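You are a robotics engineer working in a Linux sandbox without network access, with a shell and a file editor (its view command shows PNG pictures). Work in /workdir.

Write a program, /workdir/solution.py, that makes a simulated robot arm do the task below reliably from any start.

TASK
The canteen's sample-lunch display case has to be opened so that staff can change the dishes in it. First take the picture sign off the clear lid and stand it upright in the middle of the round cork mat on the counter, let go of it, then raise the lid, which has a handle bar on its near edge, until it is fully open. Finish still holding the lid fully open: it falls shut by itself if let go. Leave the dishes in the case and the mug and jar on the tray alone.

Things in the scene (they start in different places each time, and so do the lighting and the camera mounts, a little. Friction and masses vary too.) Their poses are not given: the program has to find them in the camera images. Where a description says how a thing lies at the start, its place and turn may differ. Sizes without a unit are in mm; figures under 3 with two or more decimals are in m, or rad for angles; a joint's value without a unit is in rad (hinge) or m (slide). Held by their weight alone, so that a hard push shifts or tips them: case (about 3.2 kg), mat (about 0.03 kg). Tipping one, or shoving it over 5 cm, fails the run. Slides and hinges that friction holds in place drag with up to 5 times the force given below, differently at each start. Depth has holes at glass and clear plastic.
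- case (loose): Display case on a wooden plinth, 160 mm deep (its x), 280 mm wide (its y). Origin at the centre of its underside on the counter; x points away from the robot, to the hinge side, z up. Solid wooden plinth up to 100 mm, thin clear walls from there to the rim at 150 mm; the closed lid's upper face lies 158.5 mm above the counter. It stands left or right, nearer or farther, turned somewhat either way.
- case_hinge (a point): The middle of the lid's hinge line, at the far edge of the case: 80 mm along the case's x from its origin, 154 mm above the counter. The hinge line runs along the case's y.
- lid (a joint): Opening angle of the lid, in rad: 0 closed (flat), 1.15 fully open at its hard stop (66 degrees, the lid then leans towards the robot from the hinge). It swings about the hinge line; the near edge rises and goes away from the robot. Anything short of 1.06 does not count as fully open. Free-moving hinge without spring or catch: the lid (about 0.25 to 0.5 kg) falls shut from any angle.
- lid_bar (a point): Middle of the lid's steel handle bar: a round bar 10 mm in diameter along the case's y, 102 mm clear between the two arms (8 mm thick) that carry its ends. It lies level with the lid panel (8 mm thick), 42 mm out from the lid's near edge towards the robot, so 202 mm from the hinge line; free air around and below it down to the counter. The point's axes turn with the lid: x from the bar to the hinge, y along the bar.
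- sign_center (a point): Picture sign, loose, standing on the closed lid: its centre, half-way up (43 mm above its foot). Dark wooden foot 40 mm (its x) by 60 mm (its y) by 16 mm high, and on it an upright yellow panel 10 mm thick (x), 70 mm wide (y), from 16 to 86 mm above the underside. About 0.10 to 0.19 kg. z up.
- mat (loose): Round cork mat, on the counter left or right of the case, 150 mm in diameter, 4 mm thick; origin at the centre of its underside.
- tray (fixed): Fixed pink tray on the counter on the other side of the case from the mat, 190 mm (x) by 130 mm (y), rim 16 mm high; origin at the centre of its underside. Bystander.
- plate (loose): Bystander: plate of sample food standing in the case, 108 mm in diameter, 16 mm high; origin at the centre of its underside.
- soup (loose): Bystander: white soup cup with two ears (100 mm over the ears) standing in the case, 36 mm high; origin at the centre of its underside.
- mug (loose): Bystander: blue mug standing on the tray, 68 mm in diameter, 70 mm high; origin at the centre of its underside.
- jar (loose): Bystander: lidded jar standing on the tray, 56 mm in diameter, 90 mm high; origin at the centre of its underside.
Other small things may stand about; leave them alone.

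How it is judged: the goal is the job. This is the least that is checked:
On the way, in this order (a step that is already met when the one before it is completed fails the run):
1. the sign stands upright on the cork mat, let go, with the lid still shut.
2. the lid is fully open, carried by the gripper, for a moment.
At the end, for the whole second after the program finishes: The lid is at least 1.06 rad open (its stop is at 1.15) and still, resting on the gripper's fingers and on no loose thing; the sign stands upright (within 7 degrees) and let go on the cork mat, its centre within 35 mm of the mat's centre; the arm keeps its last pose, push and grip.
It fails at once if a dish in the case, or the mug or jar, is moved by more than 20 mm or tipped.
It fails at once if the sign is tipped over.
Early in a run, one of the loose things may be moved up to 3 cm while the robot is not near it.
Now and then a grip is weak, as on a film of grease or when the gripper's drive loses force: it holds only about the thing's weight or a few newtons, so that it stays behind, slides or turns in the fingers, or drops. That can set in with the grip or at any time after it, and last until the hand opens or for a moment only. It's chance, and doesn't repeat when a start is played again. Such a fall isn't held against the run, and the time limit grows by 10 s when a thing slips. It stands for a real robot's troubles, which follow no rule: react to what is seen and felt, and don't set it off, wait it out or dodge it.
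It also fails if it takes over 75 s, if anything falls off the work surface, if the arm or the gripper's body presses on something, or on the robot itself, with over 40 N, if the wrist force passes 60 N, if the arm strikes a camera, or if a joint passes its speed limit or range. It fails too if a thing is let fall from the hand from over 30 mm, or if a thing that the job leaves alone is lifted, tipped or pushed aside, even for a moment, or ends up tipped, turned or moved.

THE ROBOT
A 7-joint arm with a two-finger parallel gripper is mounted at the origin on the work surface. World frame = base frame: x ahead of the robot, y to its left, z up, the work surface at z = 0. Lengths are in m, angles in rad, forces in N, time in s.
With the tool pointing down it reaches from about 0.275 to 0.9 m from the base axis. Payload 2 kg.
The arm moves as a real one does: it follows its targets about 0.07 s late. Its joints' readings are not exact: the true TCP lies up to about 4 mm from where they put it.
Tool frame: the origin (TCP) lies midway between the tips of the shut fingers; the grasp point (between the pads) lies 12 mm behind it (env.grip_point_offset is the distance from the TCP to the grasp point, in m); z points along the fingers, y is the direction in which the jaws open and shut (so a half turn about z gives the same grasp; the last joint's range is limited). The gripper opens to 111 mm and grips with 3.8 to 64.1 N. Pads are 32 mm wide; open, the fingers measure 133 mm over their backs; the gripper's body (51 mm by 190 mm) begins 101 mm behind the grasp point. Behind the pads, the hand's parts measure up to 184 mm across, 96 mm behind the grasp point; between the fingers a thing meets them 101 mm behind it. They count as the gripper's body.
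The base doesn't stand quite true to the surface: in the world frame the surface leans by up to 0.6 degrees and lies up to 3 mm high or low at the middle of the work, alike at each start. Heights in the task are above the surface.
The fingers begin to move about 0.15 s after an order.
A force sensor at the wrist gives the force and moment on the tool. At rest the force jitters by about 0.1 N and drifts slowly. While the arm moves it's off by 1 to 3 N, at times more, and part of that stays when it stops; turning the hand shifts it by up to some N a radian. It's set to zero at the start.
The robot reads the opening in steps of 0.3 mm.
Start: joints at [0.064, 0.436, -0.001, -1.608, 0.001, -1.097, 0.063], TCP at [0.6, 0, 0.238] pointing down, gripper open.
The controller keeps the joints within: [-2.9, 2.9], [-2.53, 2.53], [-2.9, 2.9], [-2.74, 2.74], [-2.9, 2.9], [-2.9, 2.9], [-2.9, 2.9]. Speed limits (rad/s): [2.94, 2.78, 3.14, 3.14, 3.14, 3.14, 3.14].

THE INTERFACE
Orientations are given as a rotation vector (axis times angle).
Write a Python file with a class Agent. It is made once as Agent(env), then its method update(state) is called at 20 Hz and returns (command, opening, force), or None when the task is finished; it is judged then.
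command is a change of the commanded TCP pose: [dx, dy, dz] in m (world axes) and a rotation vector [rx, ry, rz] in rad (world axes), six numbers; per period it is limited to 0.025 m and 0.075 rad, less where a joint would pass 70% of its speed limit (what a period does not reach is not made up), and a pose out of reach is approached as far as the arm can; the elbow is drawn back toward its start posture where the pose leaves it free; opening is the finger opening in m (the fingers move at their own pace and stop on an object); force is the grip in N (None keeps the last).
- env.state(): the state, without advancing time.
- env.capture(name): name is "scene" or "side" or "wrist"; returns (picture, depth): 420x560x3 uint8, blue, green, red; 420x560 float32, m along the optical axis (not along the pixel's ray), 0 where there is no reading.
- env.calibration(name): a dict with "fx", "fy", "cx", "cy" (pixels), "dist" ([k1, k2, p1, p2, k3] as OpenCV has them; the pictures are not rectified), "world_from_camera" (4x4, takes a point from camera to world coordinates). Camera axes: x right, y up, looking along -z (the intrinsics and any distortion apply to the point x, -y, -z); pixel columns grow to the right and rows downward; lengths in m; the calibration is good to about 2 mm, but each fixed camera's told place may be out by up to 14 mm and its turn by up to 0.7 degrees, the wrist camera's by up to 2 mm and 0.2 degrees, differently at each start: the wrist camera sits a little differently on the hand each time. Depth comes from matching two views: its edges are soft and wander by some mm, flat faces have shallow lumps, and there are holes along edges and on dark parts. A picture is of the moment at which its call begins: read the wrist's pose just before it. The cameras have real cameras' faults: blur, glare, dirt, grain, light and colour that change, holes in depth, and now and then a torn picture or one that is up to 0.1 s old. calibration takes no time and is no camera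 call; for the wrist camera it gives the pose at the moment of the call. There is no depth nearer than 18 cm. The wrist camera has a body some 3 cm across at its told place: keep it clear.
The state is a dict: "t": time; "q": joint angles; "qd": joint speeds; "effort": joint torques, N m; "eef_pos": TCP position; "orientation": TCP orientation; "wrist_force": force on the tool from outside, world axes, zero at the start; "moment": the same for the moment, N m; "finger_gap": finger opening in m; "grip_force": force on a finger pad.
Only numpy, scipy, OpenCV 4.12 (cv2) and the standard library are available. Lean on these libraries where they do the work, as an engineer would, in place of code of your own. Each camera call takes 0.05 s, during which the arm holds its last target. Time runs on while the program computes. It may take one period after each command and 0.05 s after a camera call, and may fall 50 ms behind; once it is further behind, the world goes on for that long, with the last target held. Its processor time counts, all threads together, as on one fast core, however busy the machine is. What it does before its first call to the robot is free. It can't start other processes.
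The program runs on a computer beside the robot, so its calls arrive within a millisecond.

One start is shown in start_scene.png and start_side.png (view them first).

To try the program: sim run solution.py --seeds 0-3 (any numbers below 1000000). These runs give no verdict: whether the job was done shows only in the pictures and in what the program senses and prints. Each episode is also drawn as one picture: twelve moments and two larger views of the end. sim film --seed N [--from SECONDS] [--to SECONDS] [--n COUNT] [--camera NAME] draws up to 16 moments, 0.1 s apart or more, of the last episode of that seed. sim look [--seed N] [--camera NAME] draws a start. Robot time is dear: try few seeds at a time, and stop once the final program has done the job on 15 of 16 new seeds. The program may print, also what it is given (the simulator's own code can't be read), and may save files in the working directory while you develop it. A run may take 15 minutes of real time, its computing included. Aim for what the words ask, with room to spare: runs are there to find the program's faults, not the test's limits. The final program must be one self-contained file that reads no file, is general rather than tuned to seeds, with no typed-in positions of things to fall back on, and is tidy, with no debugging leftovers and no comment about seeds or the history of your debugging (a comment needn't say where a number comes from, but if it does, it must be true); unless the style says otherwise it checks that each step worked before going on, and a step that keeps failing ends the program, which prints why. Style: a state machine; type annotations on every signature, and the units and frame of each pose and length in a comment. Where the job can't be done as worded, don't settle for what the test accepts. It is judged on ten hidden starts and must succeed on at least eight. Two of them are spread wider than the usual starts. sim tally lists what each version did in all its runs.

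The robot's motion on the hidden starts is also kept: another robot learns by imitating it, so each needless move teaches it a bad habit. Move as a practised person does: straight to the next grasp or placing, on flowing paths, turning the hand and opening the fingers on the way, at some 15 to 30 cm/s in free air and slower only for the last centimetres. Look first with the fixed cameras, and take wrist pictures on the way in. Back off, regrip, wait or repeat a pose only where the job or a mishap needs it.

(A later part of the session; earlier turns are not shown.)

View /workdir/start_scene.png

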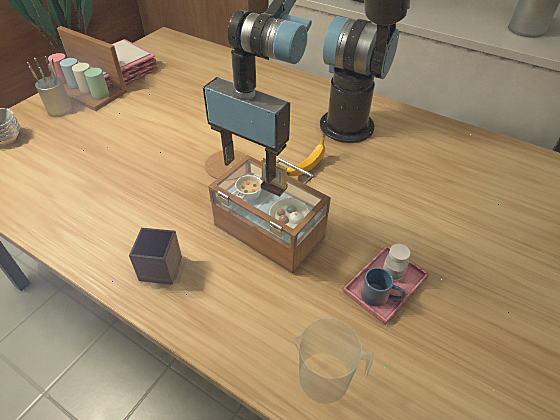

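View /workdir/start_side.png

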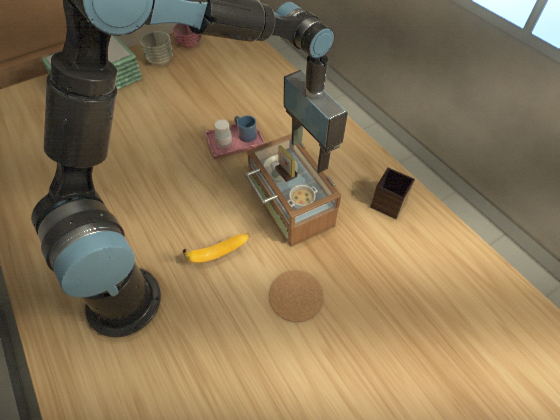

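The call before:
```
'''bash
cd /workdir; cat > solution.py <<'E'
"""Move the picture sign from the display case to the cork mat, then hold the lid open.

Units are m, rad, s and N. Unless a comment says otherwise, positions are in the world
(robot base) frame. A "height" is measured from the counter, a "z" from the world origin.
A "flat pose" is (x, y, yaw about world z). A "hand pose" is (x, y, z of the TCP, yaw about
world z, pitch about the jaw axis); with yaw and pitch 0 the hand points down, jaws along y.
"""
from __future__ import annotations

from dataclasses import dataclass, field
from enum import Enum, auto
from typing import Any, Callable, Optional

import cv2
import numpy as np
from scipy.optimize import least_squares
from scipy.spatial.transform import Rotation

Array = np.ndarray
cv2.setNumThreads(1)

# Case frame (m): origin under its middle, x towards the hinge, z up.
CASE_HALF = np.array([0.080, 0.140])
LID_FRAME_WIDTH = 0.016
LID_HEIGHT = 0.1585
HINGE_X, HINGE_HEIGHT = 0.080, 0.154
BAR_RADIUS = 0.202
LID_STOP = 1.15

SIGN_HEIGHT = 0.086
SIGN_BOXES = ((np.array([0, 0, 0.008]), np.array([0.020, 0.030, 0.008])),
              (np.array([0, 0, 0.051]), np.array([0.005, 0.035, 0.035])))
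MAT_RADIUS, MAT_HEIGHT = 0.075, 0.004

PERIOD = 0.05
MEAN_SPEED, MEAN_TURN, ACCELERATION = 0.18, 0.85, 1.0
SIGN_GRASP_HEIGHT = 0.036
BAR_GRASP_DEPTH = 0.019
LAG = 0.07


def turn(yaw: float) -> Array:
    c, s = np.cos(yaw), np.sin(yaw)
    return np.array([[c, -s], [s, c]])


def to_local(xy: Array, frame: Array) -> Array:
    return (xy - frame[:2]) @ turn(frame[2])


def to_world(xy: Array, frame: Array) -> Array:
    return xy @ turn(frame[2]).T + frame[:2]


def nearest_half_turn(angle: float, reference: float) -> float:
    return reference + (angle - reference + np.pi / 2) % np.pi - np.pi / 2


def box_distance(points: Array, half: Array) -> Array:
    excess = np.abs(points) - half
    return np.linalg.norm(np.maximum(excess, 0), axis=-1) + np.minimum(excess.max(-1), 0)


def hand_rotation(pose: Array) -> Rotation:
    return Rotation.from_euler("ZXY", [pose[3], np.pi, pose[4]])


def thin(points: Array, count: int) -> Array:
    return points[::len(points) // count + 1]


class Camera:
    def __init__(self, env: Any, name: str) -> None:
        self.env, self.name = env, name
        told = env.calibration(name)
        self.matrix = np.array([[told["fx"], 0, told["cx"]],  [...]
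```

```text
seed 0: ran (12.85 s, 0.2 s of it while the program computed)
  peaks (forces smoothed over 0.04 s; joint_speed as a share of its limit): {'wrist_N': 27.21, 'joint_speed': 0.19}
  printed:
    data/r0.pkl
    mat score 1.83
    case [0.5998 0.1036 0.3392] sign [0.5978 0.1286 1.6376] mat [ 0.6429 -0.1913]
    0.05 REACH_SIGN
    sign [0.5968 0.1284 1.6284] case [0.5993 0.1038 0.3353] [ 0.0015  0.0026 -0.0006]
    2.05 GRIP_SIGN
    2.35 CARRY_SIGN
    mat score 0.6
    mat [ 0.6504 -0.2163] [ 0.008   0.002  -0.0028]
    5.10 SET_DOWN
    5.50 RELEASE_SIGN
    5.75 REACH_BAR
    case [0.5981 0.1025 0.343 ] [ 0.006   0.0009 -0.0028]
    8.60 GRIP_BAR
    8.90 RAISE_LID
    angle 1.1280000000000001 4.194725620862755
    11.00 HOLD_LID
    11.55 DONE
seed 0 drawn, picture: /workdir/pics/film_13_0.png
1 run
0.05 REACH_SIGN [600.0   0.1 238.5] [0.0 0.0 1.2] v0 yaw0.00 q7 0.06 F [ 0.0 -0.0 -0.0] gap111.2 g0.0 cpu676
0.40 REACH_SIGN [600.0   0.1 238.5] [-0.0  0.0  7.4] v0 yaw0.00 q7 0.06 F [-0.2 -0.0 -0.1] gap111.2 g0.0 
0.45 REACH_SIGN [599.9   0.1 239.2] [ 0.0 -0.0 13.0] v1 yaw0.00 q7 0.06 F [ 0.3 -0.1 -1.3] gap111.2 g0.0 
0.50 REACH_SIGN [599.1   0.1 242.3] [ 0.8  0.0 17.3] v6 yaw0.00 q7 0.06 F [-0.3  0.0 -1.5] gap111.2 g0.0 
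0.55 REACH_SIGN [598.9   0.1 248.2] [ 1.1  0.9 19.0] v12 yaw0.00 q7 0.06 F [-0.4  0.2 -1.9] gap111.0 g0.0 
0.60 REACH_SIGN [599.4   0.3 256.0] [ 0.5  3.9 18.4] v16 yaw0.00 q7 0.06 F [-0.5 -0.2 -0.7] gap111.0 g0.0 
0.65 REACH_SIGN [600.1   0.6 264.7] [-0.2  9.1 15.6] v17 yaw0.01 q7 0.07 F [-0.2  0.6  0.2] gap111.0 g0.0 
0.70 REACH_SIGN [600.5   1.9 273.0] [-0.8 15.6 11.2] v17 yaw0.01 q7 0.07 F [-0.7 -1.0  0.3] gap111.0 g0.0 
0.75 REACH_SIGN [600.7   5.3 280.2] [-1.2 21.7  5.8] v16 yaw0.01 q7 0.08 F [-0.9 -1.9  1.2] gap111.0 g0.0 
0.80 REACH_SIGN [600.8  11.6 285.4] [-1.5 26.3  0.6] v16 yaw0.02 q7 0.09 F [-0.4 -1.2  0.8] gap111.0 g0.0 
0.85 REACH_SIGN [600.8  20.9 288.1] [-1.7 29.0 -2.1] v19 yaw0.03 q7 0.10 F [ 0.2 -1.9  1.4] gap104.7 g0.0 
0.90 REACH_SIGN [600.5  32.4 288.5] [-1.5 30.0 -2.5] v23 yaw0.03 q7 0.11 F [-0.5 -1.2 -0.1] gap93.0 g0.0 
0.95 REACH_SIGN [599.9  45.3 288.1] [-1.2 29.7 -2.1] v26 yaw0.04 q7 0.12 F [-0.4 -0.9 -0.3] gap79.7 g0.0 
1.00 REACH_SIGN [599.1  58.8 287.5] [-0.6 28.5 -1.5] v27 yaw0.05 q7 0.14 F [-0.1  0.2 -0.8] gap67.5 g0.0 
1.05 REACH_SIGN [598.4  72.2 287.1] [-0.1 26.4 -1.1] v27 yaw0.05 q7 0.16 F [-0.3  0.4 -0.1] gap62.6 g0.0 
1.10 REACH_SIGN [598.0  85.3 287.0] [ 0.1 23.3 -1.3] v26 yaw0.06 q7 0.17 F [-0.2  0.4 -0.5] gap60.9 g0.0 
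1.15 REACH_SIGN [597.8  97.5 286.9] [ 0.2 19.3 -2.9] v25 yaw0.06 q7 0.19 F [ 0.1  0.7 -0.1] gap60.4 g0.0 
1.20 REACH_SIGN [597.7 108.5 286.7] [ 0.3 14.6 -5.6] v22 yaw0.06 q7 0.20 F [ 0.4  1.7 -0.1] gap60.1 g0.0 
1.25 REACH_SIGN [597.4 117.5 285.7] [ 0.5  9.5 -8.8] v18 yaw0.07 q7 0.21 F [-0.6  1.0  0.8] gap60.1 g0.0 
1.30 REACH_SIGN [597.5 124.4 283.4] [  0.3   4.1 -11.8] v15 yaw0.07 q7 0.22 F [-1.1  1.2  0.6] gap60.1 g0.0 
1.35 REACH_SIGN [598.2 129.0 279.8] [ -0.3  -0.5 -14.4] v12 yaw0.07 q7 0.22 F [-0.5  1.6  0.1] gap60.1 g0.0 
1.40 REACH_SIGN [598.4 131.3 274.7] [ -0.6  -2.7 -16.1] v11 yaw0.07 q7 0.23 F [-0.1  2.1  0.1] gap60.1 g0.0 cpu51
1.50 REACH_SIGN [597.0 130.2 263.8] [  0.6  -1.7 -16.6] v11 yaw0.06 q7 0.23 F [-0.7  0.8 -0.3] gap60.1 g0.0 
1.55 REACH_SIGN [597.5 129.1 259.5] [ -0.2  -0.6 -20.1] v9 yaw0.06 q7 0.23 F [-0.7  0.3  1.7] gap60.1 g0.0 
1.60 REACH_SIGN [598.9 128.2 252.4] [ -1.7   0.3 -20.8] v15 yaw0.06 q7 0.23 F [0.5 0.8 0.9] gap60.1 g0.0 
1.65 REACH_SIGN [598.6 127.0 243.4] [ -1.7   1.4 -19.3] v18 yaw0.06 q7 0.23 F [0.4 0.5 0.2] gap60.1 g0.0 
1.70 REACH_SIGN [597.7 126.1 234.6] [ -0.8   2.3 -17.4] v18 yaw0.06 q7 0.23 F [-0.6 -0.2 -0.4] gap53.6 g0.0 
1.75 REACH_SIGN [597.1 125.8 226.3] [ -0.3   2.6 -15.4] v17 yaw0.06 q7 0.23 F [-0.3  0.6 -0.9] gap43.2 g0.0 
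1.80 REACH_SIGN [596.9 125.9 218.8] [ -0.1   2.5 -13.3] v15 yaw0.06 q7 0.23 F [-0.6  0.2 -0.7] gap38.6 g0.0 
1.85 REACH_SIGN [596.9 126.1 212.1] [ -0.0   2.3 -10.9] v13 yaw0.06 q7 0.23 F [ 0.1 -0.1 -0.8] gap37.0 g0.0 
1.90 REACH_SIGN [596.8 126.4 206.4] [ 0.0  2.0 -8.2] v12 yaw0.06 q7 0.23 F [ 0.1 -0.1 -0.7] gap36.2 g0.0 
1.95 REACH_SIGN [596.7 126.8 201.7] [ 0.1  1.6 -5.2] v9 yaw0.06 q7 0.23 F [ 0.4  0.3 -1.0] gap36.2 g0.0 
2.00 REACH_SIGN [596.7 127.1 198.2] [ 0.2  1.2 -2.2] v7 yaw0.06 q7 0.23 F [-0.2  0.2 -0.9] gap35.9 g0.0 
2.05 GRIP_SIGN  [596.6 127.4 196.1] [ 0.2  0.9 -0.1] v4 yaw0.06 q7 0.23 F [ 0.1  0.3 -1.0] gap35.9 g0.0 
2.10 GRIP_SIGN  [596.6 127.7 195.3] [0.2 0.7 0.7] v2 yaw0.06 q7 0.23 F [-0.5  0.2 -0.9] gap35.9 g0.0 
2.15 GRIP_SIGN  [596.7 127.9 195.4] [0.2 0.5 0.7] v0 yaw0.06 q7 0.23 F [-0.3  0.4 -0.5] gap35.9 g0.0 
2.20 GRIP_SIGN  [596.6 128.0 195.4] [0.2 0.4 0.6] v0 yaw0.06 q7 0.23 F [-0.4  0.3 -0.3] gap35.9 g0.0 
2.25 GRIP_SIGN  [596.5 128.0 195.4] [0.3 0.4 0.6] v0 yaw0.06 q7 0.23 F [-0.4  0.3 -0.3] gap29.6 g0.0 
2.30 GRIP_SIGN  [596.4 128.1 195.4] [0.4 0.3 0.6] v0 yaw0.06 q7 0.23 F [-0.5  0.4 -0.4] gap18.0 g0.0 
2.35 CARRY_SIGN [596.4 128.1 195.4] [0.5 0.3 1.9] v0 yaw0.06 q7 0.23 F [-0.5  0.4 -1.4] gap9.8 g25.0 cpu23
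2.45 CARRY_SIGN [596.3 128.2 195.5] [0.5 0.2 7.8] v0 yaw0.06 q7 0.23 F [-0.7  0.3 -2.5] gap9.8 g25.0 
2.50 CARRY_SIGN [596.5 128.3 196.2] [ 0.3  0.1 13.0] v1 yaw0.06 q7 0.23 F [-0.1  0.2 -3.8] gap9.8 g25.0 
2.55 CARRY_SIGN [595.9 128.2 199.3] [ 0.9  0.2 16.4] v6 yaw0.06 q7 0.23 F [-0.4  0.1 -3.4] gap9.8 g25.0 
2.60 CARRY_SIGN [595.7 128.1 205.0] [ 1.2 -0.1 16.8] v11 yaw0.06 q7 0.23 F [-0.7 -0.4 -3.0] gap9.8 g25.0 
2.65 CARRY_SIGN [596.3 128.2 212.2] [ 0.8 -1.8 14.4] v15 yaw0.05 q7 0.23 F [-0.0  0.0 -2.1] gap9.8 g25.0 
2.70 CARRY_SIGN [597.2 128.4 219.9] [ 0.3 -4.7  9.6] v15 yaw0.04 q7 0.23 F [-0.4  0.7 -2.0] gap9.8 g25.0 cpu36
2.80 CARRY_SIGN [598.7 127.6 230.3] [ -0.3 -10.3  -0.1] v11 yaw0.01 q7 0.23 F [ 0.4  0.5 -1.0] gap9.8 g25.0 
2.85 CARRY_SIGN [598.5 126.2 231.7] [  0.7 -14.5  -1.6] v4 yaw-0.01 q7 0.24 F [-0.3  1.0 -0.9] gap9.8 g25.0 
2.90 CARRY_SIGN [598.3 122.4 232.1] [  1.9 -17.5  -2.0] v8 yaw-0.04 q7 0.25 F [-0.3  1.3 -1.3] gap9.8 g25.0 
2.95 CARRY_SIGN [598.9 116.0 232.0] [  2.4 -18.9  -1.9] v13 yaw-0.07 q7 0.26 F [ 0.1  1.1 -0.9] gap9.8 g25.0 
3.00 CARRY_SIGN [599.8 108.1 231.5] [  2.8 -19.8  -1.4] v16 yaw-0.10 q7 0.27 F [-0.6 -0.5 -1.5] gap9.8 g25.0 
3.05 CARRY_SIGN [600.8  99.7 231.0] [  3.2 -21.1  -0.8] v17 yaw-0.14 q7 0.28 F [ 0.1 -0.2 -1.3] gap9.8 g25.0 
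3.10 CARRY_SIGN [602.0  90.7 230.5] [  3.5 -22.7  -0.4] v18 yaw-0.19 q7 0.30 F [ 0.6  1.3 -1.5] gap9.8 g25.0 
3.15 CARRY_SIGN [603.3  81.1 230.2] [  3.8 -24.4  -0.1] v19 yaw-0.23 q7 0.32 F [ 0.4  0.7 -2.2] gap9.8 g25.0 
3.20 CARRY_SIGN [604.8  70.8 230.1] [  4.1 -26.1  -0.0] v21 yaw-0.28 q7 0.34 F [-0.1  0.1 -1.9] gap9.8 g25.0 
3.25 CARRY_SIGN [606.4  59.7 230.2] [  4.3 -27.6  -0.1] v22 yaw-0.33 q7 0.36 F [ 0.5  0.2 -1.4] gap9.8 g25.0 
3.30 CARRY_SIGN [608.1  47.9 230.3] [  4.5 -28.8  -0.2] v24 yaw-0.38 q7 0.38 F [ 0.5 -0.1 -2.2] gap9.8 g25.0 
3.35 CARRY_SIGN [609.9  35.4 230.4] [  4.6 -29.8  -0.3] v25 yaw-0.44 q7 0.41 F [ 0.2 -1.0 -1.6] gap9.8 g25.0 
3.40 CARRY_SIGN [611.8  22.4 230.5] [  4.8 -30.6  -0.3] v26 yaw-0.49 q7 0.43 F [ 0.0 -0.4 -1.2] gap9.8 g25.0 
3.45 CARRY_SIGN [613.7   9.0 230.5] [  4.9 -31.1  -0.4] v27 yaw-0.55 q7 0.46 F [ 0.4 -0.0 -0.7] gap9.8 g25.0 
3.50 CARRY_SIGN [615.6  -4.7 230.5] [  4.9 -31.3  -0.4] v28 yaw-0.61 q7 0.49 F [ 1.6  0.2 -2.5] gap9.8 g25.0 
3.55 CARRY_SIGN [617.6 -18.7 230.5] [  5.0 -31.3  -0.4] v28 yaw-0.66 q7 0.51 F [ 1.4 -1.1 -2.7] gap9.8 g25.0 
3.60 CARRY_SIGN [619.5 -32.8 230.5] [  5.0 -31.0  -0.4] v28 yaw-0.72 q7 0.54 F [ 0.5 -0.6 -3.0] gap9.8 g25.0 
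3.65 CARRY_SIGN [621.5 -46.9 230.5] [  5.0 -30.4  -0.4] v28 yaw-0.77 q7 0.57 F [ 0.7 -0.7 -2.3] gap9.8 g25.0 
3.70 CARRY_SIGN [623.5 -60.9 230.4] [  4.9 -29.6  -0.3] v28 yaw-0.83 q7 0.60 F [ 1.5 -1.4 -1.4] gap9.8 g25.0 
3.75 CARRY_SIGN [625.4 -74.7 230.4] [  4.9 -28.6  -0.3] v28 yaw-0.88 q7 0.63 F [ 1.5 -1.0 -2.1] gap9.8 g25.0 
3.80 CARRY_SIGN [627.3 -88.2 230.3] [  4.7 -27.3  -0.2] v27 yaw-0.93 q7 0.66 F [ 2.0 -1.7 -1.1] gap9.8 g25.0 
3.85 CARRY_SIGN [ 629.1 -101.2  230.3] [  4.6 -25.9  -0.2] v26 yaw-0.97 q7 0.69 F [ 2.4 -1.7 -1.4] gap9.8 g25.0 
3.90 CARRY_SIGN [ 630.8 -113.8  230.2] [  4.4 -24.1  -1.4] v25 yaw-1.02 q7 0.71 F [ 2.0 -2.0 -2.6] gap9.8 g25.0 
3.95 CARRY_SIGN [ 632.5 -125.7  230.0] [  4.2 -22.2  -4.1] v24 yaw-1.06 q7 0.74 F [ 1.7 -1.3 -1.8] gap9.8 g25.0 
4.00 CARRY_SIGN [ 634.2 -137.0  229.4] [  3.8 -20.1  -7.8] v23 yaw-1.09 q7 0.76 F [ 1.1 -1.3 -1.2] gap9.8 g25.0 
4.05 CARRY_SIGN [ 635.8 -147.5  227.5] [  3.3 -17.8 -11.8] v22 yaw-1.13 q7 0.79 F [ 2.6 -2.1 -0.6] gap9.8 g25.0 
4.10 CARRY_SIGN [ 636.9 -157.0  224.1] [  3.3 -15.4 -15.4] v20 yaw-1.16 q7 0.81 F [ 2.1 -2.7 -0.7] gap9.8 g25.0 
4.15 CARRY_SIGN [ 638.1 -165.6  218.9] [  3.0 -12.9 -18.6] v20 yaw-1.18 q7 0.83 F [ 2.2 -2.8 -1.1] gap9.8 g25.0 
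4.20 CARRY_SIGN [ 639.1 -173.2  212.2] [  2.7 -10.2 -21.3] v20 yaw-1.20 q7 0.85 F [ 2.6 -3.1 -0.2] gap9.8 g25.0 
4.25 CARRY_SIGN [ 640.3 -179.8  204.4] [  2.1  -7.4 -23.8] v21 yaw-1.21 q7 0.86 F [ 2.4 -2.9 -0.4] gap9.8 g25.0 
4.30 CARRY_SIGN [ 641.3 -185.7  195.5] [  1.4  -4.1 -25.9] v22 yaw-1.23 q7 0.87 F [ 2.6 -3.1 -0.9] gap9.8 g25.0 
4.35 CARRY_SIGN [ 641.9 -190.2  185.3] [  1.0  -0.9 -27.3] v22 yaw-1.23 q7 0.88 F [ 2.2 -3.6 -2.0] gap9.8 g25.0 
4.40 CARRY_SIGN [ 642.1 -193.2  174.3] [  0.9   1.9 -28.2] v23 yaw-1.23 q7 0.89 F [ 1.4 -2.5 -1.4] gap9.8 g25.0 
4.45 CARRY_SIGN [ 642.2 -194.9  162.6] [  1.1   2.4 -28.6] v24 yaw-1.23 q7 0.89 F [ 2.5 -2.4 -2.1] gap9.8 g25.0 cpu73
4.55 CARRY_SIGN [ 640.5 -194.3  143.0] [  4.5  -3.8 -26.9] v20 yaw-1.23 q7 0.90 F [ 1.4 -1.0 -2.9] gap9.8 g25.0 
4.60 CARRY_SIGN [ 641.7 -194.3  136.3] [  4.8  -9.1 -31.8] v14 yaw-1.23 q7 0.90 F [ 1.0 -0.3  0.7] gap9.8 g25.0 
4.65 CARRY_SIGN [ 645.6 -196.6  126.2] [  2.6 -12.1 -32.6] v22 yaw-1.23 q7 0.89 F [ 3.0 -1.2 -0.5] gap9.8 g25.0 
4.70 CARRY_SIGN [ 648.0 -200.5  113.2] [  1.4 -12.6 -29.8] v28 yaw-1.23 q7 0.89 F [ 2.4 -2.1 -1.2] gap9.8 g25.0 
4.75 CARRY_SIGN [ 648.8 -205.6   99.9] [  1.5 -10.2 -25.8] v28 yaw-1.23 q7 0.88 F [ 2.2 -2.8 -1.6] gap9.8 g25.0 
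4.80 CARRY_SIGN [ 648.9 -211.1   87.4] [  1.6  -5.2 -21.5] v27 yaw-1.23 q7 0.88 F [ 1.5 -2.9 -3.1] gap9.8 g25.0 
4.85 CARRY_SIGN [ 649.2 -216.0   76.5] [  1.2  -0.3 -17.5] v24 yaw-1.23 q7 0.87 F [ 2.3 -4.0 -2.9] gap9.8 g25.0 
4.90 CARRY_SIGN [ 649.3 -218.8   67.1] [  1.1   2.5 -13.7] v20 yaw-1.23 q7 0.87 F [ 2.6 -3.8 -2.4] gap9.8 g25.0 
4.95 CARRY_SIGN [ 649.1 -219.2   59.5] [  1.4   2.9 -10.2] v15 yaw-1.23 q7 0.87 F [ 2.2 -2.8 -2.9] gap9.8 g25.0 
5.00 CARRY_SIGN [ 648.9 -218.2   53.6] [ 1.5  1.9 -7.0] v12 yaw-1.23 q7 0.87 F [ 2.0 -2.7 -2.8] gap9.8 g25.0 
5.05 CARRY_SIGN [ 649.3 -216.9   49.6] [ 1.1  0.5 -4.0] v9 yaw-1.23 q7 0.88 F [ 2.0 -2.2 -2.6] gap9.8 g25.0 
5.10 SET_DOWN   [ 649.9 -215.8   47.1] [ 0.5 -0.5 -2.2] v6 yaw-1.23 q7 0.88 F [ 1.5 -1.8 -2.8] gap9.8 g25.0 
5.15 SET_DOWN   [ 650.5 -215.3   46.0] [-0.1 -1.1 -1.9] v3 yaw-1.23 q7 0.88 F [ 1.5 -2.1 -2.5] gap9.8 g25.0 
5.20 SET_DOWN   [ 650.9 -215.2   45.5] [-0.5 -1.1 -2.1] v1 yaw-1.23 q7 0.88 F [ 1.7 -2.4 -1.8] gap9.8 g25.0 
5.25 SET_DOWN   [ 651.2 -215.5   45.0] [-0.7 -0.9 -2.4] v1 yaw-1.23 q7 0.88 F [ 1.9 -2.6 -1.4] gap9.8 g25.0 
5.30 SET_DOWN   [ 651.2 -215.7   44.4] [-0.8 -0.6 -2.6] v1 yaw-1.23 q7 0.89 F [ 2.2 -2.2 -1.7] gap9.8 g25.0 
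5.35 SET_DOWN   [ 651.1 -216.0   43.8] [-0.7 -0.4 -2.7] v1 yaw-1.23 q7 0.89 F [ 2.0 -2.0 -1.5] gap9.8 g25.0 
5.40 SET_DOWN   [ 651.1 -216.2   43.2] [-0.6 -0.2 -2.8] v1 yaw-1.23 q7 0.89 F [ 1.8 -1.9 -1.9] gap9.8 g25.0 
5.45 SET_DOWN   [ 651.0 -216.3   42.6] [-0.6 -0.0 -3.0] v1 yaw-1.23 q7 0.89 F [ 1.9 -2.3 -1.5] gap9.8 g25.0 
5.50 RELEASE_SI [ 651.0 -216.5   42.2] [-0.6  0.2 -2.6] v1 yaw-1.23 q7 0.89 F [-0.2 -0.4 12.5] gap9.8 g25.0 
5.55 RELEASE_SI [ 651.0 -216.5   42.2] [-0.6  0.2 -2.6] v0 yaw-1.23 q7 0.89 F [-2.4  2.4 26.8] gap9.8 g25.0 
5.60 RELEASE_SI [ 651.0 -216.5   42.2] [-0.6  0.2 -2.6] v0 yaw-1.23 q7 0.90 F [-3.3  2.5 25.3] gap9.8 g25.0 
5.65 RELEASE_SI [ 651.1 -216.5   42.2] [-0.6  0.2 -2.6] v0 yaw-1.23 q7 0.90 F [-3.5  2.0 22.3] gap9.8 g25.0 
5.70 RELEASE_SI [ 651.6 -216.8   41.4] [-1.2  0.4 -1.9] v2 yaw-1.23 q7 0.90 F [ 2.8 -2.6  0.3] gap16.0 g0.0 
5.75 REACH_BAR  [ 651.4 -216.6   40.7] [-1.0  0.3  0.1] v2 yaw-1.23 q7 0.90 F [ 2.3 -2.4 -0.1] gap26.7 g0.0 
5.80 REACH_BAR  [ 650.9 -216.5   40.1] [-0.4  0.1  4.4] v2 yaw-1.23 q7 0.90 F [ 1.8 -2.0 -0.4] gap31.6 g0.0 
5.85 REACH_BAR  [ 650.6 -216.4   40.0] [-0.2  0.1 10.5] v1 yaw-1.23 q7 0.91 F [ 2.3 -2.1 -1.1] gap33.2 g0.0 
5.90 REACH_BAR  [ 649.7 -216.3   41.5] [ 0.7 -0.1 17.3] v3 yaw-1.23 q7 0.91 F [ 2.2 -2.8 -1.0] gap33.7 g0.0 
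5.95 REACH_BAR  [ 648.3 -215.9   45.3] [ 2.1 -0.4 23.5] v8 yaw-1.23 q7 0.91 F [ 2.5 -2.1 -1.6] gap34.0 g0.0 
6.00 REACH_BAR  [ 647.7 -215.7   52.4] [ 2.7 -0.6 28.2] v14 yaw-1.23 q7 0.91 F [ 2.4 -1.4 -1.4] gap34.0 g0.0 
6.05 REACH_BAR  [ 648.1 -215.9   62.4] [ 2.4 -0.4 31.0] v20 yaw-1.23 q7 0.91 F [ 1.9 -2.0 -1.1] gap34.0 g0.0 
6.10 REACH_BAR  [ 648.8 -216.1   74.6] [ 1.7 -0.2 32.5] v24 yaw-1.23 q7 0.92 F [ 2.3 -1.5 -0.5] gap34.0 g0.0 
6.15 REACH_BAR  [ 649.4 -216.3   88.1] [ 0.9  0.2 33.1] v27 yaw-1.23 q7 0.92 F [ 1.8 -1.7  0.0] gap34.0 g0.0 
6.20 REACH_BAR  [ 649.7 -216.3  102.4] [-0.2  1.6 32.9] v29 yaw-1.23 q7 0.92 F [ 2.0 -2.3 -0.0] gap34.0 g0.0 cpu31
6.30 REACH_BAR  [ 652.1 -216.9  126.5] [-4.9  6.0 28.7] v24 yaw-1.23 q7 0.92 F [ 2.3 -3.2  1.0] gap34.0 g0.0 
6.35 REACH_BAR  [ 650.7 -216.1  134.4] [-5.8  9.2 32.8] v16 yaw-1.23 q7 0.93 F [ 2.9 -3.2 -1.8] gap34.0 g0.0 
6.40 REACH_BAR  [ 646.4 -213.7  145.9] [-4.4 11.5 31.9] v25 yaw-1.23 q7 0.93 F [ 1.3 -2.6 -2.0] gap34.0 g0.0 
6.45 REACH_BAR  [ 643.8 -210.5  160.0] [-5.2 14.1 26.5] v29 yaw-1.23 q7 0.94 F [ 1.7 -2.2 -0.0] gap34.0 g0.0 
6.50 REACH_BAR  [ 642.4 -206.5  173.6] [-7.8 16.9 19.5] v28 yaw-1.23 q7 0.95 F [ 1.0 -3.2  0.2] gap34.0 g0.0 
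6.55 REACH_BAR  [ 640.6 -201.4  185.2] [-10.5  19.4  12.3] v26 yaw-1.23 q7 0.95 F [ 1.4 -3.5  1.1] gap34.0 g0.0 
6.60 REACH_BAR  [ 637.6 -194.9  193.7] [-12.4  21.2   5.7] v22 yaw-1.23 q7 0.96 F [ 2.0 -3.3  1.2] gap34.0 g0.0 
6.65 REACH_BAR  [ 633.6 -187.1  199.2] [-13.8  22.5   0.3] v21 yaw-1.23 q7 0.97 F [ 3.4 -3.1  1.2] gap34.0 g0.0 
6.70 REACH_BAR  [ 628.2 -178.2  201.7] [-14.3  23.4  -2.2] v21 yaw-1.23 q7 0.98 F [ 3.5 -2.5  1.6] gap34.0 g0.0 
6.75 REACH_BAR  [ 622.5 -168.8  202.0] [-14.7  24.4  -2.5] v22 yaw-1.23 q7 0.99 F [ 2.1 -2.7  0.5] gap34.0 g0.0 
6.80 REACH_BAR  [ 616.5 -159.0  201.2] [-15.1  25.5  -1.7] v23 yaw-1.23 q7 1.01 F [ 1.8 -2.7 -0.4] gap34.0 g0.0 
6.85 REACH_BAR  [ 610.0 -148.7  200.2] [-15.3  26.5  -0.7] v24 yaw-1.23 q7 1.02 F [ 3.0 -2.5  0.4] gap34.0 g0.0 
6.90 REACH_BAR  [ 603.3 -138.0  199.6] [-15.6  27.4  -0.1] v25 yaw-1.23 q7 1.03 F [ 1.7 -2.6  1.2] gap34.0 g0.0 
6.95 REACH_BAR  [ 596.6 -126.8  199.4] [-15.9  28.1   0.1] v26 yaw-1.23 q7 1.05 F [ 1.7 -2.5  0.2] gap34.0 g0.0 
7.00 REACH_BAR  [ 589.8 -115.2  199.4] [-16.3  28.5   0.1] v27 yaw-1.23 q7 1.07 F [ 2.1 -2.3 -0.0] gap34.0 g0.0 
7.05 REACH_BAR  [ 582.8 -103.2  199.6] [-16.5  28.7  -0.1] v28 yaw-1.23 q7 1.08 F [ 2.0 -2.8  0.5] gap34.0 g0.0 
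7.10 REACH_BAR  [575.7 -91.0 199.8] [-16.6  28.7  -0.3] v28 yaw-1.23 q7 1.10 F [ 2.2 -1.9  0.6] gap34.0 g0.0 
7.15 REACH_BAR  [568.6 -78.7 199.9] [-16.6  28.4  -0.4] v29 yaw-1.23 q7 1.12 F [ 2.5 -1.7  1.1] gap34.0 g0.0 
7.20 REACH_BAR  [561.4 -66.3 200.0] [-16.4  27.8  -0.5] v29 yaw-1.23 q7 1.14 F [ 1.7 -1.9  0.0] gap34.0 g0.0 
7.25 REACH_BAR  [554.2 -54.1 200.1] [-16.1  27.2  -0.6] v28 yaw-1.23 q7 1.16 F [ 1.7 -1.9 -1.0] gap34.0 g0.0 
7.30 REACH_BAR  [547.2 -42.1 200.1] [-15.6  26.3  -0.6] v28 yaw-1.23 q7 1.19 F [ 1.9 -2.4 -0.5] gap34.0 g0.0 
7.35 REACH_BAR  [540.2 -30.4 200.2] [-15.1  25.3  -0.7] v27 yaw-1.23 q7 1.21 F [ 2.6 -2.1  0.5] gap34.0 g0.0 
7.40 REACH_BAR  [533.5 -19.1 200.2] [-14.3  24.2  -0.7] v26 yaw-1.23 q7 1.23 F [ 1.7 -1.6  0.8] gap34.0 g0.0 
7.45 REACH_BAR  [527.0  -8.4 200.3] [-13.5  23.0  -0.8] v25 yaw-1.23 q7 1.25 F [ 1.6 -1.1 -0.3] gap34.0 g0.0 
7.50 REACH_BAR  [520.8   1.7 200.4] [-12.6  21.8  -0.9] v24 yaw-1.23 q7 1.27 F [ 1.8 -1.5  0.3] gap34.0 g0.0 
7.55 REACH_BAR  [515.0  11.2 200.5] [-11.5  20.4  -1.0] v22 yaw-1.23 q7 1.29 F [ 2.4 -1.5 -0.3] gap34.0 g0.0 
7.60 REACH_BAR  [509.6  20.3 200.5] [-10.4  18.5  -1.0] v21 yaw-1.23 q7 1.31 F [ 2.0 -1.6 -0.6] gap34.0 g0.0 
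7.65 REACH_BAR  [504.6  28.8 200.5] [-9.3 16.4 -1.0] v20 yaw-1.23 q7 1.33 F [ 1.3 -2.1 -0.3] gap34.0 g0.0 
7.70 REACH_BAR  [500.2  36.5 200.5] [-8.1 14.2 -1.1] v18 yaw-1.23 q7 1.35 F [ 1.7 -1.3 -0.7] gap34.0 g0.0 
7.75 REACH_BAR  [496.2  43.4 200.5] [-6.8 11.8 -2.1] v16 yaw-1.23 q7 1.36 F [ 1.3 -1.5  0.2] gap34.0 g0.0 
7.80 REACH_BAR  [492.9  49.2 200.4] [-5.5  9.5 -4.1] v14 yaw-1.23 q7 1.38 F [ 1.8 -1.3  0.3] gap34.0 g0.0 
7.85 REACH_BAR  [490.3  54.2 199.9] [-4.4  7.0 -6.8] v11 yaw-1.23 q7 1.39 F [ 2.2 -1.5  0.7] gap34.0 g0.0 
7.90 REACH_BAR  [488.4  58.1 198.3] [-3.4  4.6 -9.5] v9 yaw-1.23 q7 1.40 F [ 1.9 -1.0  0.9] gap34.0 g0.0 
7.95 REACH_BAR  [487.0  60.9 195.7] [ -2.2   2.1 -12.0] v8 yaw-1.23 q7 1.40 F [ 1.5 -1.4  0.8] gap34.0 g0.0 
8.00 REACH_BAR  [486.0  62.5 192.1] [ -1.3   0.4 -13.9] v8 yaw-1.23 q7 1.41 F [ 1.3 -1.6  0.8] gap34.0 g0.0 cpu41
8.10 REACH_BAR  [484.5  62.7 183.6] [ -0.2  -0.1 -14.6] v9 yaw-1.23 q7 1.41 F [ 1.7 -1.8  0.2] gap34.0 g0.0 
8.15 REACH_BAR  [484.9  62.6 179.6] [ -0.9  -0.3 -16.9] v8 yaw-1.23 q7 1.41 F [ 1.3 -2.3  1.3] gap34.0 g0.0 
8.20 REACH_BAR  [486.0  62.4 173.3] [ -2.3  -0.5 -16.6] v13 yaw-1.23 q7 1.40 F [ 2.0 -1.6  0.9] gap34.0 g0.0 
8.25 REACH_BAR  [485.4  61.8 165.8] [ -2.0  -0.2 -14.7] v15 yaw-1.23 q7 1.40 F [ 2.2 -2.6 -0.1] gap34.0 g0.0 
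8.30 REACH_BAR  [484.1  61.1 158.6] [ -0.8   0.3 -12.4] v15 yaw-1.23 q7 1.40 F [ 2.1 -2.4 -0.3] gap34.0 g0.0 
8.35 REACH_BAR  [483.2  60.7 152.1] [ -0.0   0.7 -10.1] v13 yaw-1.23 q7 1.40 F [ 1.4 -3.0 -0.2] gap34.0 g0.0 
8.40 REACH_BAR  [482.9  60.5 146.7] [ 0.3  0.9 -7.8] v11 yaw-1.23 q7 1.40 F [ 1.7 -2.2 -0.1] gap34.0 g0.0 
8.45 REACH_BAR  [482.8  60.5 142.2] [ 0.4  0.9 -5.4] v9 yaw-1.23 q7 1.39 F [ 1.5 -2.1 -0.3] gap34.0 g0.0 
8.50 REACH_BAR  [482.8  60.7 138.8] [ 0.4  0.8 -2.8] v7 yaw-1.23 q7 1.39 F [ 2.2 -1.9 -0.6] gap34.0 g0.0 
8.55 REACH_BAR  [482.9  60.8 136.5] [ 0.4  0.6 -0.5] v5 yaw-1.23 q7 1.39 F [ 2.1 -1.9 -0.8] gap34.0 g0.0 
8.60 GRIP_BAR   [482.9  60.8 135.4] [0.3 0.6 0.6] v2 yaw-1.23 q7 1.39 F [ 2.0 -2.2 -0.8] gap34.0 g0.0 
8.65 GRIP_BAR   [483.1  60.9 135.3] [0.2 0.5 0.7] v0 yaw-1.23 q7 1.39 F [ 2.0 -2.4 -0.0] gap34.0 g0.0 
8.70 GRIP_BAR   [483.1  61.0 135.3] [0.1 0.4 0.7] v0 yaw-1.23 q7 1.39 F [ 2.1 -2.2 -0.0] gap34.0 g0.0 
8.75 GRIP_BAR   [483.1  61.1 135.5] [0.1 0.4 0.5] v0 yaw-1.23 q7 1.39 F [ 2.2 -2.0 -0.1] gap34.0 g0.0 
8.80 GRIP_BAR   [483.2  61.2 135.6] [0.1 0.2 0.3] v0 yaw-1.23 q7 1.39 F [ 2.1 -2.1 -0.2] gap27.7 g0.0 
8.85 GRIP_BAR   [483.2  61.5 135.8] [ 0.0 -0.0  0.2] v1 yaw-1.23 q7 1.39 F [ 1.9 -2.0 -0.2] gap16.0 g0.0 
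8.90 RAISE_LID  [485.1  62.1 136.1] [-1.9 -0.6  0.3] v4 yaw-1.23 q7 1.39 F [-0.5 -3.6 -2.0] gap9.5 g15.0 
8.95 RAISE_LID  [485.0  62.0 136.2] [-1.8 -0.6  1.4] v0 yaw-1.23 q7 1.39 F [ 6.2 -0.8 -2.3] gap9.5 g15.0 
9.00 RAISE_LID  [485.0  62.0 136.3] [-1.8 -0.6  3.4] v0 yaw-1.23 q7 1.39 F [ 6.5 -1.1 -2.4] gap9.5 g15.0 
9.05 RAISE_LID  [485.0  62.0 137.0] [-1.7 -0.6  5.5] v1 yaw-1.23 q7 1.39 F [ 7.5 -1.2 -2.8] gap9.5 g15.0 
9.10 RAISE_LID  [485.0  62.1 138.6] [-1.5 -0.5  7.6] v3 yaw-1.23 q7 1.39 F [ 7.7 -1.3 -3.0] gap9.5 g15.0 
9.15 RAISE_LID  [485.0  62.1 141.0] [-1.3 -0.5  9.6] v5 yaw-1.23 q7 1.39 F [ 8.6 -1.6 -3.1] gap9.5 g15.0 
9.20 RAISE_LID  [485.1  62.2 144.3] [-1.0 -0.4 11.4] v7 yaw-1.23 q7 1.39 F [ 8.5 -2.3 -3.4] gap9.5 g15.0 
9.25 RAISE_LID  [485.3  62.3 148.5] [-0.5 -0.3 13.0] v8 yaw-1.23 q7 1.39 F [ 8.4 -1.5 -3.3] gap9.5 g15.0 
9.30 RAISE_LID  [485.6  62.5 153.4] [ 0.0 -0.2 14.4] v10 yaw-1.23 q7 1.39 F [ 8.3 -1.7 -4.0] gap9.5 g15.0 
9.35 RAISE_LID  [486.1  62.7 159.0] [ 0.7 -0.0 15.7] v11 yaw-1.23 q7 1.40 F [ 8.8 -1.3 -4.1] gap9.5 g15.0 
9.40 RAISE_LID  [486.9  63.0 165.3] [ 1.4  0.2 16.9] v13 yaw-1.23 q7 1.40 F [ 7.5 -1.4 -3.4] gap9.5 g15.0 
9.45 RAISE_LID  [487.9  63.4 172.1] [ 2.2  0.4 17.8] v14 yaw-1.23 q7 1.40 F [ 8.3 -1.1 -3.8] gap9.5 g15.0 
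9.50 RAISE_LID  [489.3  64.0 179.4] [ 3.1  0.7 18.6] v15 yaw-1.23 q7 1.40 F [ 8.1 -0.2 -4.4] gap9.5 g15.0 
9.55 RAISE_LID  [491.1  64.7 187.2] [ 4.0  1.0 19.1] v16 yaw-1.23 q7 1.40 F [ 8.3  0.7 -5.2] gap9.5 g15.0 
9.60 RAISE_LID  [493.1  65.3 195.3] [ 5.2  1.5 19.5] v17 yaw-1.23 q7 1.40 F [ 8.5  0.1 -4.0] gap9.5 g15.0 
9.65 RAISE_LID  [495.3  65.9 203.6] [ 6.5  2.1 19.7] v17 yaw-1.23 q7 1.41 F [ 7.9 -0.5 -5.0] gap9.5 g15.0 
9.70 RAISE_LID  [498.1  66.9 212.0] [ 7.7  2.6 19.6] v18 yaw-1.23 q7 1.41 F [ 8.0 -0.0 -5.9] gap9.5 g15.0 
9.75 RAISE_LID  [501.7  68.3 220.6] [ 8.6  2.8 19.4] v19 yaw-1.23 q7 1.41 F [ 8.2 -1.4 -6.2] gap9.5 g15.0 
9.80 RAISE_LID  [505.7  69.8 229.1] [ 9.3  3.0 18.9] v19 yaw-1.23 q7 1.41 F [ 8.7 -1.1 -6.2] gap9.5 g15.0 
9.85 RAISE_LID  [510.0  71.4 237.5] [10.1  3.2 18.2] v19 yaw-1.23 q7 1.42 F [ 8.6 -1.2 -6.4] gap9.5 g15.0 
9.90 RAISE_LID  [514.6  73.2 245.6] [10.9  3.3 17.5] v19 yaw-1.23 q7 1.42 F [ 7.6 -0.9 -7.4] gap9.5 g15.0 
9.95 RAISE_LID  [519.4  75.1 253.6] [11.6  3.4 16.5] v19 yaw-1.23 q7 1.42 F [ 8.1 -0.7 -8.0] gap9.5 g15.0 
10.00 RAISE_LID  [524.6  77.0 261.4] [12.1  3.5 15.1] v19 yaw-1.23 q7 1.42 F [ 7.9 -0.1 -8.7] gap9.5 g15.0 
10.05 RAISE_LID  [529.9  79.1 268.8] [12.4  3.5 13.7] v19 yaw-1.23 q7 1.43 F [ 7.6  0.2 -8.6] gap9.5 g15.0 
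10.10 RAISE_LID  [535.3  81.1 275.5] [12.6  3.4 12.5] v18 yaw-1.23 q7 1.43 F [ 8.7 -0.4 -9.0] gap9.2 g14.9 
10.15 RAISE_LID  [540.8  83.1 281.5] [12.5  3.3 11.4] v17 yaw-1.23 q7 1.43 F [ 7.8  0.1 -9.7] gap9.2 g15.2 
10.20 RAISE_LID  [546.3  85.2 286.9] [12.2  3.1 10.4] v16 yaw-1.23 q7 1.43 F [  7.2  -0.1 -10.5] gap9.2 g15.3 
10.25 RAISE_LID  [551.7  87.2 291.7] [11.7  2.9  9.4] v15 yaw-1.23 q7 1.44 F [  6.6  -0.4 -10.4] gap9.2 g15.3 
10.30 RAISE_LID  [556.8  89.1 295.9] [11.0  2.6  8.4] v14 yaw-1.23 q7 1.44 F [  7.7  -0.7 -10.6] gap9.0 g15.4 
10.35 RAISE_LID  [561.7  90.9 299.6] [10.2  2.2  7.5] v13 yaw-1.23 q7 1.44 F [  7.2  -1.2 -11.7] gap9.0 g15.4 
10.40 RAISE_LID  [566.2  92.6 302.8] [9.2 1.8 6.6] v12 yaw-1.23 q7 1.44 F [  7.1  -0.0 -11.7] gap9.0 g15.5 
10.45 RAISE_LID  [570.3  94.1 305.5] [8.8 1.6 6.2] v10 yaw-1.23 q7 1.44 F [  7.0   0.1 -12.7] gap9.0 g15.5 
10.50 RAISE_LID  [573.9  95.4 307.8] [8.2 1.3 5.7] v9 yaw-1.23 q7 1.45 F [  7.2  -0.7 -12.7] gap9.0 g15.5 
10.55 RAISE_LID  [577.2  96.6 309.8] [7.2 0.9 5.1] v8 yaw-1.23 q7 1.45 F [  7.2  -0.6 -13.2] gap9.0 g15.6 
10.60 RAISE_LID  [580.2  97.8 311.6] [5.9 0.4 4.2] v7 yaw-1.23 q7 1.45 F [  7.0  -0.8 -13.2] gap9.0 g15.6 
10.65 RAISE_LID  [582.7  98.7 313.0] [ 4.4 -0.2  3.4] v6 yaw-1.23 q7 1.45 F [  6.4  -0.8 -11.9] gap9.0 g15.6 
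10.70 RAISE_LID  [584.6  99.4 314.1] [ 3.2 -0.6  2.7] v5 yaw-1.23 q7 1.45 F [  6.9   0.1 -13.2] gap9.0 g15.6 
10.75 RAISE_LID  [586.0  99.9 314.8] [ 2.5 -0.8  2.3] v3 yaw-1.23 q7 1.45 F [  6.1   0.5 -13.8] gap9.0 g15.7 
10.80 RAISE_LID  [586.8 100.2 315.3] [ 2.4 -0.9  2.2] v2 yaw-1.23 q7 1.45 F [  5.8   0.8 -14.5] gap9.0 g15.7 
10.85 RAISE_LID  [587.3 100.4 315.8] [ 2.6 -0.8  2.1] v1 yaw-1.23 q7 1.45 F [  5.7   1.0 -14.6] gap9.0 g15.8 
10.90 RAISE_LID  [587.9 100.5 316.3] [ 2.7 -0.8  1.9] v1 yaw-1.23 q7 1.45 F [  6.1   0.9 -14.8] gap9.0 g15.7 
10.95 RAISE_LID  [587.9 100.5 316.4] [ 3.3 -0.5  2.2] v0 yaw-1.23 q7 1.45 F [  5.1  -0.5 -22.4] gap9.0 g16.2 
11.00 HOLD_LID   [587.7 100.2 316.3] [ 3.5 -0.2  2.3] v1 yaw-1.23 q7 1.45 F [  2.7  -0.5 -21.8] gap9.0 g16.1 
11.05 HOLD_LID   [587.7 100.2 316.3] [ 3.6 -0.2  2.2] v0 yaw-1.23 q7 1.46 F [  1.1  -0.6 -23.6] gap9.0 g16.2 
11.10 HOLD_LID   [587.7 100.2 316.3] [ 3.6 -0.2  2.2] v0 yaw-1.23 q7 1.46 F [ -0.9  -0.3 -21.7] gap9.0 g16.1 
11.15 HOLD_LID   [587.9 100.1 316.4] [ 3.4 -0.1  2.2] v0 yaw-1.23 q7 1.46 F [ -0.3  -0.7 -24.8] gap9.0 g16.4 
11.20 HOLD_LID   [588.1  99.8 316.4] [3.2 0.2 2.2] v1 yaw-1.23 q7 1.46 F [  0.5  -1.2 -28.3] gap9.0 g16.5 
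11.25 HOLD_LID   [588.4  99.6 316.4] [2.9 0.4 2.2] v1 yaw-1.23 q7 1.46 F [  0.7  -1.5 -27.6] gap9.0 g16.5 
11.30 HOLD_LID   [588.4  99.5 316.4] [2.8 0.5 2.2] v0 yaw-1.23 q7 1.46 F [  0.5  -1.4 -27.1] gap9.0 g16.5 
11.35 HOLD_LID   [588.5  99.5 316.4] [2.8 0.5 2.2] v0 yaw-1.23 q7 1.46 F [ -0.0  -1.3 -26.1] gap9.0 g16.4 
11.40 HOLD_LID   [588.5  99.6 316.4] [2.8 0.5 2.2] v0 yaw-1.23 q7 1.46 F [ -0.3  -1.4 -25.2] gap9.0 g16.4 
11.45 HOLD_LID   [588.5  99.6 316.4] [2.7 0.5 2.2] v0 yaw-1.23 q7 1.46 F [ -0.6  -1.3 -24.6] gap9.0 g16.3 
11.50 HOLD_LID   [588.7  99.6 316.5] [2.6 0.4 2.1] v0 yaw-1.23 q7 1.46 F [ -0.3  -1.2 -26.3] gap9.0 g16.4 
11.55 DONE       [588.9  99.7 316.5] [2.4 0.3 2.1] v1 yaw-1.23 q7 1.46 F [  0.1  -1.1 -26.6] gap9.0 g16.4
```

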